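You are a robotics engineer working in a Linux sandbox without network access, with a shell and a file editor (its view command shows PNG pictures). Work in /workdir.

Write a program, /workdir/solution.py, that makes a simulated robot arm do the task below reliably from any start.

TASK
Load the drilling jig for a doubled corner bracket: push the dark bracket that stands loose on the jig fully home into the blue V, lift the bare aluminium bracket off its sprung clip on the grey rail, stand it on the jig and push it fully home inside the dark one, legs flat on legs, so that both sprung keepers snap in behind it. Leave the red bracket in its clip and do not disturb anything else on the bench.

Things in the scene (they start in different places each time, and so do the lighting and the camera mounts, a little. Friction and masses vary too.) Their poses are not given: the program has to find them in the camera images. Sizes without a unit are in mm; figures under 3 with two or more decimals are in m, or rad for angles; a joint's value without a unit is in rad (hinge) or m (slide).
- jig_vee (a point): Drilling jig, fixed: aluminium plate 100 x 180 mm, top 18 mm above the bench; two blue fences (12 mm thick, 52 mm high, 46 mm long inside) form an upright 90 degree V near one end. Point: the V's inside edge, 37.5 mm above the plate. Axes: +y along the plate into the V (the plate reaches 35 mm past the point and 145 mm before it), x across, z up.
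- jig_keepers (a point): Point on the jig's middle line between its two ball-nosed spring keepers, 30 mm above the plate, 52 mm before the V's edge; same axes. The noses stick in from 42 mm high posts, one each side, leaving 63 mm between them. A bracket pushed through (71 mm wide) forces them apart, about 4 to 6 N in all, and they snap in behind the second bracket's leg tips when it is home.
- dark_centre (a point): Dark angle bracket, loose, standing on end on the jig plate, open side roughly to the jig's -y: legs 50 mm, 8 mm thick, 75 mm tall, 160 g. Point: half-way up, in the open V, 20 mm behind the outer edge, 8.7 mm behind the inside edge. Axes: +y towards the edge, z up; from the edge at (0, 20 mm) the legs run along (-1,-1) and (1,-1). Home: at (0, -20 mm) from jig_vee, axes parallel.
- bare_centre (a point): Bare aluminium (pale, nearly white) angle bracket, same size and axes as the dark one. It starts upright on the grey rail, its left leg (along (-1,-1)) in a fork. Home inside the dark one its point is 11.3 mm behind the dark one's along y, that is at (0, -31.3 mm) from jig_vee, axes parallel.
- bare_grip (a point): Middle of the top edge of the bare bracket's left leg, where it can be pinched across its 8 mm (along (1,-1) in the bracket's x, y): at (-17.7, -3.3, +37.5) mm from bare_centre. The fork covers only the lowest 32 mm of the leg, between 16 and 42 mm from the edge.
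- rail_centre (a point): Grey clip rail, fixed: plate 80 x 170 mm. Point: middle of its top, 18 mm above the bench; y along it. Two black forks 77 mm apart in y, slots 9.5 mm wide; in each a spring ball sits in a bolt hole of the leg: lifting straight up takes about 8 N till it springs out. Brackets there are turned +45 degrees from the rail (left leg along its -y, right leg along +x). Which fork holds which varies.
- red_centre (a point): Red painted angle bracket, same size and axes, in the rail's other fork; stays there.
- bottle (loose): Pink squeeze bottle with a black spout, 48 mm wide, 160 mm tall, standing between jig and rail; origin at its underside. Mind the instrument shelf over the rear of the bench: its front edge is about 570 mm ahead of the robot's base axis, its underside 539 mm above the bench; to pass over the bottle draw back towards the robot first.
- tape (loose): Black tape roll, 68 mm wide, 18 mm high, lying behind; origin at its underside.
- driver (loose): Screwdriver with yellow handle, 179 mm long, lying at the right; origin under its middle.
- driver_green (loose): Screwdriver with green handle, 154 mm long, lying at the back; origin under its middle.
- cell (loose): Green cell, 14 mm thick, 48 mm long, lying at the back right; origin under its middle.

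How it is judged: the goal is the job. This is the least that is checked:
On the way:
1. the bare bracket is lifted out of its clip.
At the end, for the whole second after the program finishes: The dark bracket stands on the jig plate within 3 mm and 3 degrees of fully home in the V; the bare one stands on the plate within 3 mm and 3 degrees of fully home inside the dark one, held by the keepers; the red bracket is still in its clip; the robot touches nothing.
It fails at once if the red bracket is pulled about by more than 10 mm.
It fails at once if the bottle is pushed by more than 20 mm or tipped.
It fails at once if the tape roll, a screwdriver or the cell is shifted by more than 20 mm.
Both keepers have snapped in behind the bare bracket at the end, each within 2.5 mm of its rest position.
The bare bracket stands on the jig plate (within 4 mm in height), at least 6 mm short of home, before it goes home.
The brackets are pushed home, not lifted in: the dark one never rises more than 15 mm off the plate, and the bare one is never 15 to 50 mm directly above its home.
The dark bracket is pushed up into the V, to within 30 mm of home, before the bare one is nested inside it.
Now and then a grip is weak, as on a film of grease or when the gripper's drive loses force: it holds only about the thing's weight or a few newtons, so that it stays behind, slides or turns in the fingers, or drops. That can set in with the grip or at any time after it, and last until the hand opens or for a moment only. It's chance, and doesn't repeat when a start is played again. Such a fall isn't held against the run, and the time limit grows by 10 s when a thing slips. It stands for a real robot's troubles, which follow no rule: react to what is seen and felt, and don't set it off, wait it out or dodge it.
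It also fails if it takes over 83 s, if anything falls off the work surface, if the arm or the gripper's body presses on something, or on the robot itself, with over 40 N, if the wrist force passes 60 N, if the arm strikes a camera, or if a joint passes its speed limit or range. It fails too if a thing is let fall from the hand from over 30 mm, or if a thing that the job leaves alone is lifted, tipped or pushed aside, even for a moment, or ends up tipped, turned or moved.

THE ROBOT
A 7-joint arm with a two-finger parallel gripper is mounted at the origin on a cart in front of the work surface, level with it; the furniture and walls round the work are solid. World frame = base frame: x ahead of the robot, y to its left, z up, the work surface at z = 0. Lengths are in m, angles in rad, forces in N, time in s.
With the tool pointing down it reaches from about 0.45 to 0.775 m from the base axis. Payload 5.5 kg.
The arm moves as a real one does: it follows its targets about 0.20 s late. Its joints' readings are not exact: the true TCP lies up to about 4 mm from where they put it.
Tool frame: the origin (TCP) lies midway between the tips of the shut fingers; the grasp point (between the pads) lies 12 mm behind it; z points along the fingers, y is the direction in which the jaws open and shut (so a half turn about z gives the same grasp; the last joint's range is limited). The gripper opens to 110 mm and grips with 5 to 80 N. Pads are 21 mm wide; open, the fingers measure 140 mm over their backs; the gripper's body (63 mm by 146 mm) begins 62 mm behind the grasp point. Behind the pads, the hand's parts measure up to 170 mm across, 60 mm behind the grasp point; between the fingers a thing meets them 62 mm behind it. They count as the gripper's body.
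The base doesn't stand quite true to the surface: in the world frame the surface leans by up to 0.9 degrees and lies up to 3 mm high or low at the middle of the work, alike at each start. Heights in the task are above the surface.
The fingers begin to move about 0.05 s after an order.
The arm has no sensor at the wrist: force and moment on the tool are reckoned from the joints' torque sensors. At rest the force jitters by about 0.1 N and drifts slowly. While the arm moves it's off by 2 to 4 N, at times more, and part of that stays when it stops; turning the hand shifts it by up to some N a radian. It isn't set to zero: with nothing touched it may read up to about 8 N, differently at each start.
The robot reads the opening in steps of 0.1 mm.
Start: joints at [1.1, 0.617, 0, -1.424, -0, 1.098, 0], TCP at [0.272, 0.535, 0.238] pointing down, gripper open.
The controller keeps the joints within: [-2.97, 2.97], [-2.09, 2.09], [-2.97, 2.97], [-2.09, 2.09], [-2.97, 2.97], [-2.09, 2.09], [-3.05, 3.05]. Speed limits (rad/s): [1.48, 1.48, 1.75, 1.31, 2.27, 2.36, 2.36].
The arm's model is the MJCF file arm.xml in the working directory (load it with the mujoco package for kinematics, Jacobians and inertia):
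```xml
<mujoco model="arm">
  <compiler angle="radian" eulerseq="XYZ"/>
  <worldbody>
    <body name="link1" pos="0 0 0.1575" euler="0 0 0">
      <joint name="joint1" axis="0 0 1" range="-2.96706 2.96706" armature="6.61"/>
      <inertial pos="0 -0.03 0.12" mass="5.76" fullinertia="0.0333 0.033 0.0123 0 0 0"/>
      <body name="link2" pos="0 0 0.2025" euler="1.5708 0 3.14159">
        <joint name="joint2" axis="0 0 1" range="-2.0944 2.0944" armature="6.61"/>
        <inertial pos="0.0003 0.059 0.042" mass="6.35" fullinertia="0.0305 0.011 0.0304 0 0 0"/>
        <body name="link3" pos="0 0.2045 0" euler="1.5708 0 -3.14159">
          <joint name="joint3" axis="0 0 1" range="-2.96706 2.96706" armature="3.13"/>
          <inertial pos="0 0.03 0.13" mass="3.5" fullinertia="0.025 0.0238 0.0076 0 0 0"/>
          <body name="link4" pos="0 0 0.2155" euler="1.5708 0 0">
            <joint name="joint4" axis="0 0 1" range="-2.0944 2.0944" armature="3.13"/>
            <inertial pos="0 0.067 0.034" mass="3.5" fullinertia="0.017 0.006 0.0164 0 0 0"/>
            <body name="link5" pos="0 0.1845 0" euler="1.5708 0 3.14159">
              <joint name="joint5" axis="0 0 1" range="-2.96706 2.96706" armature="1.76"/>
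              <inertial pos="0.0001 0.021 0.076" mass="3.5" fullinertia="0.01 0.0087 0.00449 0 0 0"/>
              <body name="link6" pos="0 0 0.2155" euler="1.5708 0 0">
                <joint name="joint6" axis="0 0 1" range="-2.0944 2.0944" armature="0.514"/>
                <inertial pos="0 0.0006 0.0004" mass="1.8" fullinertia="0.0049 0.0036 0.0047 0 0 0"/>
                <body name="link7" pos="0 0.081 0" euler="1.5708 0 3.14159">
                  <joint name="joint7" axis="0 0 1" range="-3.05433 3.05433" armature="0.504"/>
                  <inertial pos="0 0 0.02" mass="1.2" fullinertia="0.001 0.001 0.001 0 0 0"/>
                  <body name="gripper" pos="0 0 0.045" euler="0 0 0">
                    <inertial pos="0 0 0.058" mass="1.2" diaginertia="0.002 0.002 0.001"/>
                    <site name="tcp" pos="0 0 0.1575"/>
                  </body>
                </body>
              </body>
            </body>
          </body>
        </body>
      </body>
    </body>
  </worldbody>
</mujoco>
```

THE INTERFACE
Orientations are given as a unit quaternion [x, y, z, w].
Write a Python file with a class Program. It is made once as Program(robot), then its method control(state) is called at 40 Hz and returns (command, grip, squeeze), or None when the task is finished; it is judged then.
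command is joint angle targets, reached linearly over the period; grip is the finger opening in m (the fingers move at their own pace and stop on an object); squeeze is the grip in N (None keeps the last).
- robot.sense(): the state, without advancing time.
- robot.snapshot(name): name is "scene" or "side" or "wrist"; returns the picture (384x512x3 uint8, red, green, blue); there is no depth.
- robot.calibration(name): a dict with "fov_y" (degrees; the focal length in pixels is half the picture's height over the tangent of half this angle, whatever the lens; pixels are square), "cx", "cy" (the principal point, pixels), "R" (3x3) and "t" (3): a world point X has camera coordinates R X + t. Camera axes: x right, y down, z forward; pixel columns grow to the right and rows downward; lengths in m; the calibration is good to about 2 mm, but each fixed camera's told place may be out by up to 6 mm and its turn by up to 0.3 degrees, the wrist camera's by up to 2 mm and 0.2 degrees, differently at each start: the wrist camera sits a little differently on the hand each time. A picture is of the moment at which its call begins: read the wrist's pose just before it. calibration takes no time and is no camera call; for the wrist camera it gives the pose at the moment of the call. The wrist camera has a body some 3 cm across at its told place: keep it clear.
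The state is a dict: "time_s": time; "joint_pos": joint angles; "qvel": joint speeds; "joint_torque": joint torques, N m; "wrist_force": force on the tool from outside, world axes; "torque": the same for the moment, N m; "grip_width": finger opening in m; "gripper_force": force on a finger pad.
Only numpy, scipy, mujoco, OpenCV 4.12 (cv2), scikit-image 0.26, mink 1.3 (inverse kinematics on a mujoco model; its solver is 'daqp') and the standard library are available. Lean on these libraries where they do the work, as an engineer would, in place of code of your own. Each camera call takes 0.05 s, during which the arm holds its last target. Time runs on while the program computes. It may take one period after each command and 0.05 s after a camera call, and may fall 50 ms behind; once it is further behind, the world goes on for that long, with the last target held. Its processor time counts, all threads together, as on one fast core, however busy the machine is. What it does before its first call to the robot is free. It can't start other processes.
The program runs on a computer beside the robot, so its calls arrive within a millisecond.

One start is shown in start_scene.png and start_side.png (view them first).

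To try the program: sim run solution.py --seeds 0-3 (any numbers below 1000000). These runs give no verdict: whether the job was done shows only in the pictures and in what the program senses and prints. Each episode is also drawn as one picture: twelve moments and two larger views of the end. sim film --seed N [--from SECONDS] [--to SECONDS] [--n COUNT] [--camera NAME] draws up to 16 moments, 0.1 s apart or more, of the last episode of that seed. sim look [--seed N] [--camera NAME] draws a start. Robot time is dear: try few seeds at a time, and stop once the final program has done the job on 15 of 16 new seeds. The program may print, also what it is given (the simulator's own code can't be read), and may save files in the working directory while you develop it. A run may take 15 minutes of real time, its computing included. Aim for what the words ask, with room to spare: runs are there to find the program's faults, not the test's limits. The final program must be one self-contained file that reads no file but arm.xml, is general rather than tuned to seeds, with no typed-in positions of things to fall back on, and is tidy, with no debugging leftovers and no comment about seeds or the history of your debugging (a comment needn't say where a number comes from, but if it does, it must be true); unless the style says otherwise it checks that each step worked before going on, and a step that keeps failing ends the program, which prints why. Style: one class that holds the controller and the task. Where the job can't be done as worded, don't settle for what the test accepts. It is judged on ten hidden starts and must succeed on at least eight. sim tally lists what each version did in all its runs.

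```bash
cd /workdir; ls -la; sim --help; nproc; python -V
```

View /workdir/start_scene.png

View /workdir/start_side.png

```text
total 720
drwxr-xr-x  3 agent agent   4096 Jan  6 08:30 .
drwxr-xr-x 23 root  root    4096 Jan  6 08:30 ..
-rw-r--r--  1 agent agent   2241 Jan  1  1970 arm.xml
drwxr-xr-x  2 agent agent   4096 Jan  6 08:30 pics
-rw-r--r--  1 agent agent 388547 Jan  1  1970 start_scene.png
-rw-r--r--  1 agent agent 329195 Jan  1  1970 start_side.png
usage: sim [-h] {run,look,film,tally} ...

positional arguments:
  {run,look,film,tally}

options:
  -h, --help            show this help message and exit
4
Python 3.13.15
```

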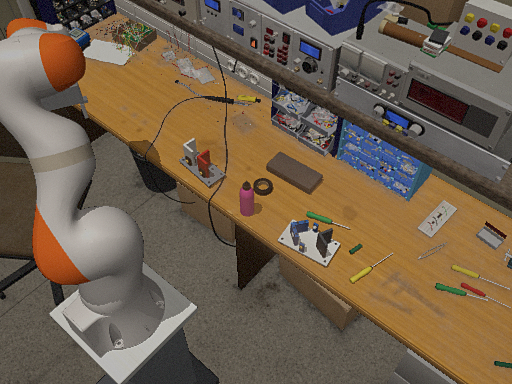

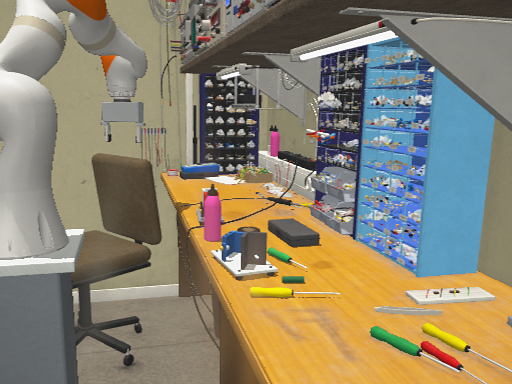

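```bash
cd /workdir; for c in run look film tally; do sim $c --help; done; ls pics; sim look --seed 1 --camera wrist; sim look --seed 1; sim look --seed 2
```

```text
usage: sim run [-h] [--seeds SEEDS] [--film] program

positional arguments:
  program

options:
  -h, --help     show this help message and exit
  --seeds SEEDS
  --film
usage: sim look [-h] [--seed SEED] [--camera CAMERA]

options:
  -h, --help       show this help message and exit
  --seed SEED
  --camera CAMERA
usage: sim film [-h] [--seed SEED] [--from START] [--to STOP] [--n N]
                [--camera CAMERA]

options:
  -h, --help       show this help message and exit
  --seed SEED
  --from START
  --to STOP
  --n N
  --camera CAMERA
usage: sim tally [-h] [program]

positional arguments:
  program

options:
  -h, --help  show this help message and exit
picture: /workdir/pics/look_1.png
picture: /workdir/pics/look_2.png
picture: /workdir/pics/look_3.png
```

View /workdir/pics/look_1.png

View /workdir/pics/look_2.png

View /workdir/pics/look_3.png

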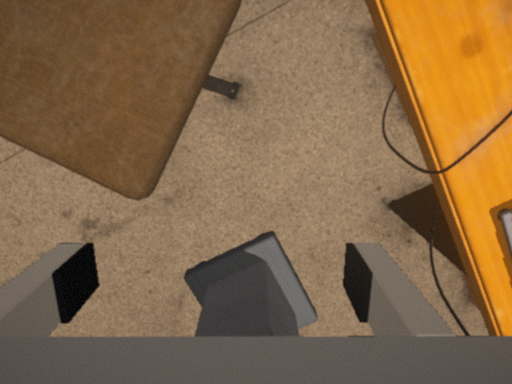

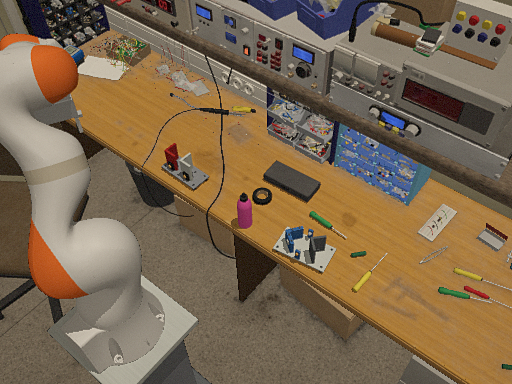

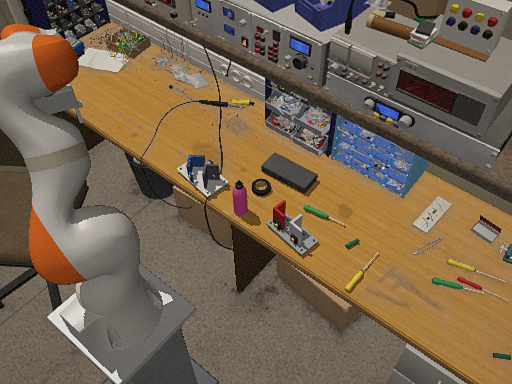

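```bash
cd /workdir; mkdir -p dev data; cat > dev/probe0.py <<'E'
import numpy as np, pickle, time, os
class Program:
    def __init__(s, robot):
        s.r=robot
    def control(s, st):
        d={'st':st}
        for n in ['scene','side','wrist']:
            d[n]=(s.r.calibration(n), s.r.snapshot(n))
        print(st); print({n:d[n][0] for n in ['scene','side','wrist']})
        pickle.dump(d,open('/workdir/data/p0_%d.pkl'%int(time.time()*1000),'wb'))
        return None
E
time sim run dev/probe0.py --seeds 0-5; ls data pics
```

```text
seed 0: ran (1.45 s)
  peaks (forces smoothed over 0.04 s; joint_speed as a share of its limit): {'wrist_N': 0.02, 'joint_speed': 0.0}
  printed:
    {'time_s': 0.0, 'joint_pos': array([ 1.09999885e+00,  6.17299532e-01,  2.01962574e-06, -1.42439921e+00,
           -9.13016290e-08,  1.09829681e+00,  1.82010381e-06]), 'qvel': array([-1.06633895e-03, -4.84393751e-04, -1.25217421e-03, -6.95460475e-07,
            8.07288169e-04,  2.10720445e-03,  2.82082854e-04]), 'joint_torque': array([  0.43019735, -61.73908732,  -0.15863559,  24.42518163,
            -0.49480569,   0.6981117 ,   0.12602232]), 'wrist_force': array([ 1.62012084,  1.60312298, -2.58885905]), 'torque': array([ 0.35701275, -0.18612527,  0.10739777]), 'gripper_force': 0.0, 'grip_width': 0.11055000000000001}
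    {'scene': {'fov_y': 41.449925287805534, 'cx': 267.3859406409449, 'cy': 192.37948202375478, 'R': array([[ 0.60960475, -0.79236111, -0.02336507],
           [-0.6154139 , -0.45448033, -0.64398242],
           [ 0.49964766,  0.40695393, -0.76468341]]), 't': array([-0.41069207,  0.36254346,  1.49276018])}, 'side': {'fov_y': 43.531968112229144, 'cx': 246.04194111312364, 'cy': 205.5779321576814, 'R': array([[ 0.96505895, -0.26131655, -0.01936189],
           [-0.07381238, -0.20020668, -0.9769693 ],
           [ 0.25142187,  0.94426212, -0.21249964]]), 't': array([-0.57777278,  0.11164934,  1.26198756])}, 'wrist': {'fov_y': 58.577185905709044, 'cx': 256.1988368380171, 'cy': 194.20748120643546, 'R': array([[ 8.91644687e-01, -4.52734976e-01, -8.90758900e-04],
           [-4.34454191e-01, -8.56191509e-01,  2.79616981e-01],
           [-1.27355047e-01, -2.48932001e-01, -9.60111218e-01]]), 't': array([-0.01494966,  0.54029738,  0.54825937])}}
seed 1: ran (1.45 s)
  peaks (forces smoothed over 0.04 s; joint_speed as a share of its limit): {'wrist_N': 0.02, 'joint_speed': 0.0}
  printed:
    {'time_s': 0.0, 'joint_pos': array([ 1.10000014e+00,  6.17300709e-01,  2.29068073e-07, -1.42440049e+00,
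            2.71393465e-07,  1.09830020e+00, -7.17682131e-07]), 'qvel': array([-8.75903595e-04, -7.56127376e-07,  1.23242489e-03,  1.12591077e-03,
            9.70759163e-04,  1.11869627e-03,  6.55180430e-04]), 'joint_torque': array([ 5.87158139e-01, -6.08359038e+01, -6.94102190e-03,  2.55846712e+01,
           -3.95707231e-01, -2.79372614e-01,  1.54697329e-01]), 'wrist_force': array([-0.17865066, -2.60544749, -0.69663473]), 'torque': array([-0.0220274 , -0.04085905,  0.1403102 ]), 'gripper_force': 0.0, 'grip_width': 0.11055000000000001}
    {'scene': {'fov_y': 41.449925287805534, 'cx': 267.3859406409449, 'cy': 192.37948202375478, 'R': array([[ 0.62260138, -0.78253058, -0.00366194],
           [-0.59525601, -0.47055289, -0.65134496],
           [ 0.50797422,  0.40770806, -0.75877291]]), 't': array([-0.42217523,  0.38583952,  1.47397491])}, 'side': {'fov_y': 43.531968112229144, 'cx': 246.04194111312364, 'cy': 205.5779321576814, 'R': array([[ 0.96841509, -0.24923534, -0.00734514],
           [-0.06809488, -0.23601797, -0.96935989],
           [ 0.23986516,  0.93924292, -0.24553502]]), 't': array([-0.58259083,  0.08509457,  1.26725575])}, 'wrist': {'fov_y': 58.577185905709044, 'cx': 256.1988368380171, 'cy': 194.20748120643546, 'R': array([[ 8.91644687e-01, -4.52734976e-01, -8.90758900e-04],
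           [-4.34454191e-01, -8.56191509e-01,  2.79616981e-01],
           [-1.27355047e-01, -2.48932001e-01, -9.60111218e-01]]), 't': array([-0.01495005,  0.54029722,  0.54825983])}}
seed 2: ran (1.45 s)
  peaks (forces smoothed over 0.04 s; joint_speed as a share of its limit): {'wrist_N': 0.02, 'joint_speed': 0.0}
  printed:
    {'time_s': 0.0, 'joint_pos': array([ 1.10000186e+00,  6.17300753e-01,  1.05484137e-06, -1.42439933e+00,
           -1.12549406e-06,  1.09830123e+00,  1.37981908e-07]), 'qvel': array([ 0.00104775,  0.00051884,  0.00060679, -0.0009501 ,  0.00081   ,
            0.00045421,  0.00025262]), 'joint_torque': array([ 5.45715663e-02, -6.20239376e+01, -3.55581631e-01,  2.55255106e+01,
           -4.51636248e-01, -8.84524013e-03,  9.90073230e-03]), 'wrist_force': array([-0.13463889, -0.10723416, -2.50834566]), 'torque': array([-0.09836241, -0.16426729,  0.01076428]), 'gripper_force': 0.0, 'grip_width': 0.11055000000000001}
    {'scene': {'fov_y': 41.449925287805534, 'cx': 267.3859406409449, 'cy': 192.37948202375478, 'R': array([[ 6.26785723e-01, -7.79191384e-01,  6.67495075e-04],
           [-5.94574659e-01, -4.78832360e-01, -6.45910633e-01],
           [ 5.03607618e-01,  4.04450687e-01, -7.63412738e-01]]), 't': array([-0.42602851,  0.35472552,  1.49922758])}, 'side': {'fov_y': 43.531968112229144, 'cx': 246.04194111312364, 'cy': 205.5779321576814, 'R': array([[ 0.96817411, -0.24988648, -0.01398756],
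           [-0.06630848, -0.20221581, -0.97709363],
           [ 0.24133398,  0.94692424, -0.2123497 ]]), 't': array([-0.58706168,  0.12661533,  1.26653927])}, 'wrist': {'fov_y': 58.577185905709044, 'cx': 256.1988368380171, 'cy': 194.20748120643546, 'R': array([[ 8.91644687e-01, -4.52734976e-01, -8.90758900e-04],
           [-4.34454191e-01, -8.56191509e-01,  2.79616981e-01],
           [-1.27355047e-01, -2.48932001e-01, -9.60111218e-01]]), 't': array([-0.01494917,  0.54029697,  0.54825969])}}
seed 3: ran (1.45 s)
  peaks (forces smoothed over 0.04 s; joint_speed as a share of its limit): {'wrist_N': 0.02, 'joint_speed': 0.0}
  printed:
    {'time_s': 0.0, 'joint_pos': array([ 1.10000062e+00,  6.17300522e-01, -2.27542555e-07, -1.42439948e+00,
            1.99943010e-06,  1.09829953e+00,  5.42842289e-07]), 'qvel': array([ 3.67979062e-04,  7.75861484e-04, -4.30641814e-04, -6.46889376e-04,
            1.79064721e-04, -6.62192663e-04,  8.27954497e-05]), 'joint_torque': array([ 4.97772588e-01, -5.96358941e+01, -1.10025211e-01,  2.36636994e+01,
           -5.17748856e-01,  1.87198066e-01,  3.60516786e-02]), 'wrist_force': array([1.08416607, 0.70976071, 1.4960821 ]), 'torque': array([-0.00432509, -0.03257167,  0.01302405]), 'gripper_force': 0.0, 'grip_width': 0.11055000000000001}
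    {'scene': {'fov_y': 41.449925287805534, 'cx': 267.3859406409449, 'cy': 192.37948202375478, 'R': array([[ 0.65154572, -0.75838736,  0.01835177],
           [-0.5699361 , -0.50532252, -0.64793672],
           [ 0.50066058,  0.41170106, -0.76147306]]), 't': array([-0.42492777,  0.35812553,  1.49506023])}, 'side': {'fov_y': 43.531968112229144, 'cx': 246.04194111312364, 'cy': 205.5779321576814, 'R': array([[ 0.96644327, -0.25485368,  0.03220274],
           [-0.02908014, -0.23309829, -0.97201828],
           [ 0.25522884,  0.93846406, -0.23268746]]), 't': array([-0.58916218,  0.06923393,  1.26679653])}, 'wrist': {'fov_y': 58.577185905709044, 'cx': 256.1988368380171, 'cy': 194.20748120643546, 'R': array([[ 8.91644687e-01, -4.52734976e-01, -8.90758900e-04],
           [-4.34454191e-01, -8.56191509e-01,  2.79616981e-01],
           [-1.27355047e-01, -2.48932001e-01, -9.60111218e-01]]), 't': array([-0.01494943,  0.54029707,  0.54825969])}}
seed 4: ran (1.45 s)
  peaks (forces smoothed over 0.04 s; joint_speed as a share of its limit): {'wrist_N': 0.02, 'joint_speed': 0.0}
  printed:
    {'time_s': 0.0, 'joint_pos': array([ 1.10000044e+00,  6.17300763e-01,  6.92280794e-07, -1.42439845e+00,
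            5.39221175e-07,  1.09829944e+00, -2.24336339e-06]), 'qvel': array([-1.40580536e-04, -5.23357793e-04, -7.71510838e-04,  3.06439425e-04,
            6.78530843e-04, -1.30681475e-04,  7.94189032e-05]), 'joint_torque': array([ -1.71093956, -61.25644122,  -2.08091877,  25.96875837,
            -1.1840372 ,  -0.6617382 ,   0.20072194]), 'wrist_force': array([-3.50811163, -0.94303467, -0.68774297]), 'torque': array([-0.17642411,  0.52303665,  0.21521026]), 'gripper_force': 0.0, 'grip_width': 0.11055000000000001}
    {'scene': {'fov_y': 41.449925287805534, 'cx': 267.3859406409449, 'cy': 192.37948202375478, 'R': array([[ 0.62197833, -0.78303142,  0.00218043],
           [-0.60408586, -0.48160614, -0.63492977],
           [ 0.49822006,  0.39359539, -0.77256678]]), 't': array([-0.42480209,  0.36540967,  1.49746795])}, 'side': {'fov_y': 43.531968112229144, 'cx': 246.04194111312364, 'cy': 205.5779321576814, 'R': array([[ 0.96543367, -0.25947393,  0.02472079],
           [-0.03476446, -0.22218168, -0.97438531],
           [ 0.25832009,  0.93984498, -0.22352214]]), 't': array([-0.59682888,  0.09679005,  1.25632913])}, 'wrist': {'fov_y': 58.577185905709044, 'cx': 256.1988368380171, 'cy': 194.20748120643546, 'R': array([[ 8.91644687e-01, -4.52734976e-01, -8.90758900e-04],
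           [-4.34454191e-01, -8.56191509e-01,  2.79616981e-01],
           [-1.27355047e-01, -2.48932001e-01, -9.60111218e-01]]), 't': array([-0.01495056,  0.54029733,  0.54825996])}}
seed 5: ran (1.45 s)
  peaks (forces smoothed over 0.04 s; joint_speed as a share of its limit): {'wrist_N': 0.02, 'joint_speed': 0.0}
  printed:
    {'time_s': 0.0, 'joint_pos': array([ 1.10000072e+00,  6.17299401e-01,  3.58430659e-07, -1.42440143e+00,
            7.83124549e-07,  1.09829783e+00, -2.63223785e-06]), 'qvel': array([-4.02805954e-04, -1.09943614e-03,  2.22370283e-04, -2.09965449e-05,
            7.53095599e-04, -1.51229637e-03, -6.75629021e-04]), 'joint_torque': array([  0.7600144 , -61.36059469,   0.1423536 ,  25.78790321,
            -0.66308396,  -0.73640743,  -0.30203544]), 'wrist_force': array([-0.26161004, -1.65692926, -0.55121841]), 'torque': array([-0.52548246,  0.19260218, -0.3232817 ]), 'gripper_force': 0.0, 'grip_width': 0.11055000000000001}
    {'scene': {'fov_y': 41.449925287805534, 'cx': 267.3859406409449, 'cy': 192.37948202375478, 'R': array([[ 0.60829242, -0.79365987, -0.00918372],
           [-0.60200659, -0.4537993 , -0.657004  ],
           [ 0.51727015,  0.40517922, -0.75383115]]), 't': array([-0.41364408,  0.40212607,  1.46767082])}, 'side': {'fov_y': 43.531968112229144, 'cx': 246.04194111312364, 'cy': 205.5779321576814, 'R': array([[ 0.972752  , -0.23124814, -0.01666885],
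           [-0.06616286, -0.20797147, -0.97589464],
           [ 0.22220717,  0.95040632, -0.2176047 ]]), 't': array([-0.56975164,  0.10886532,  1.27987617])}, 'wrist': {'fov_y': 58.577185905709044, 'cx': 256.1988368380171, 'cy': 194.20748120643546, 'R': array([[ 8.91644687e-01, -4.52734976e-01, -8.90758900e-04],
           [-4.34454191e-01, -8.56191509e-01,  2.79616981e-01],
           [-1.27355047e-01, -2.48932001e-01, -9.60111218e-01]]), 't': array([-0.01494886,  0.54029703,  0.54825943])}}
6 run
data:
p0_1799224356769.pkl
p0_1799224356882.pkl
p0_1799224357593.pkl
p0_1799224357799.pkl
p0_1799224360120.pkl
p0_1799224360187.pkl

pics:
look_1.png
look_2.png
look_3.png

real	0m6.133s
user	0m0.026s
sys	0m0.004s
```

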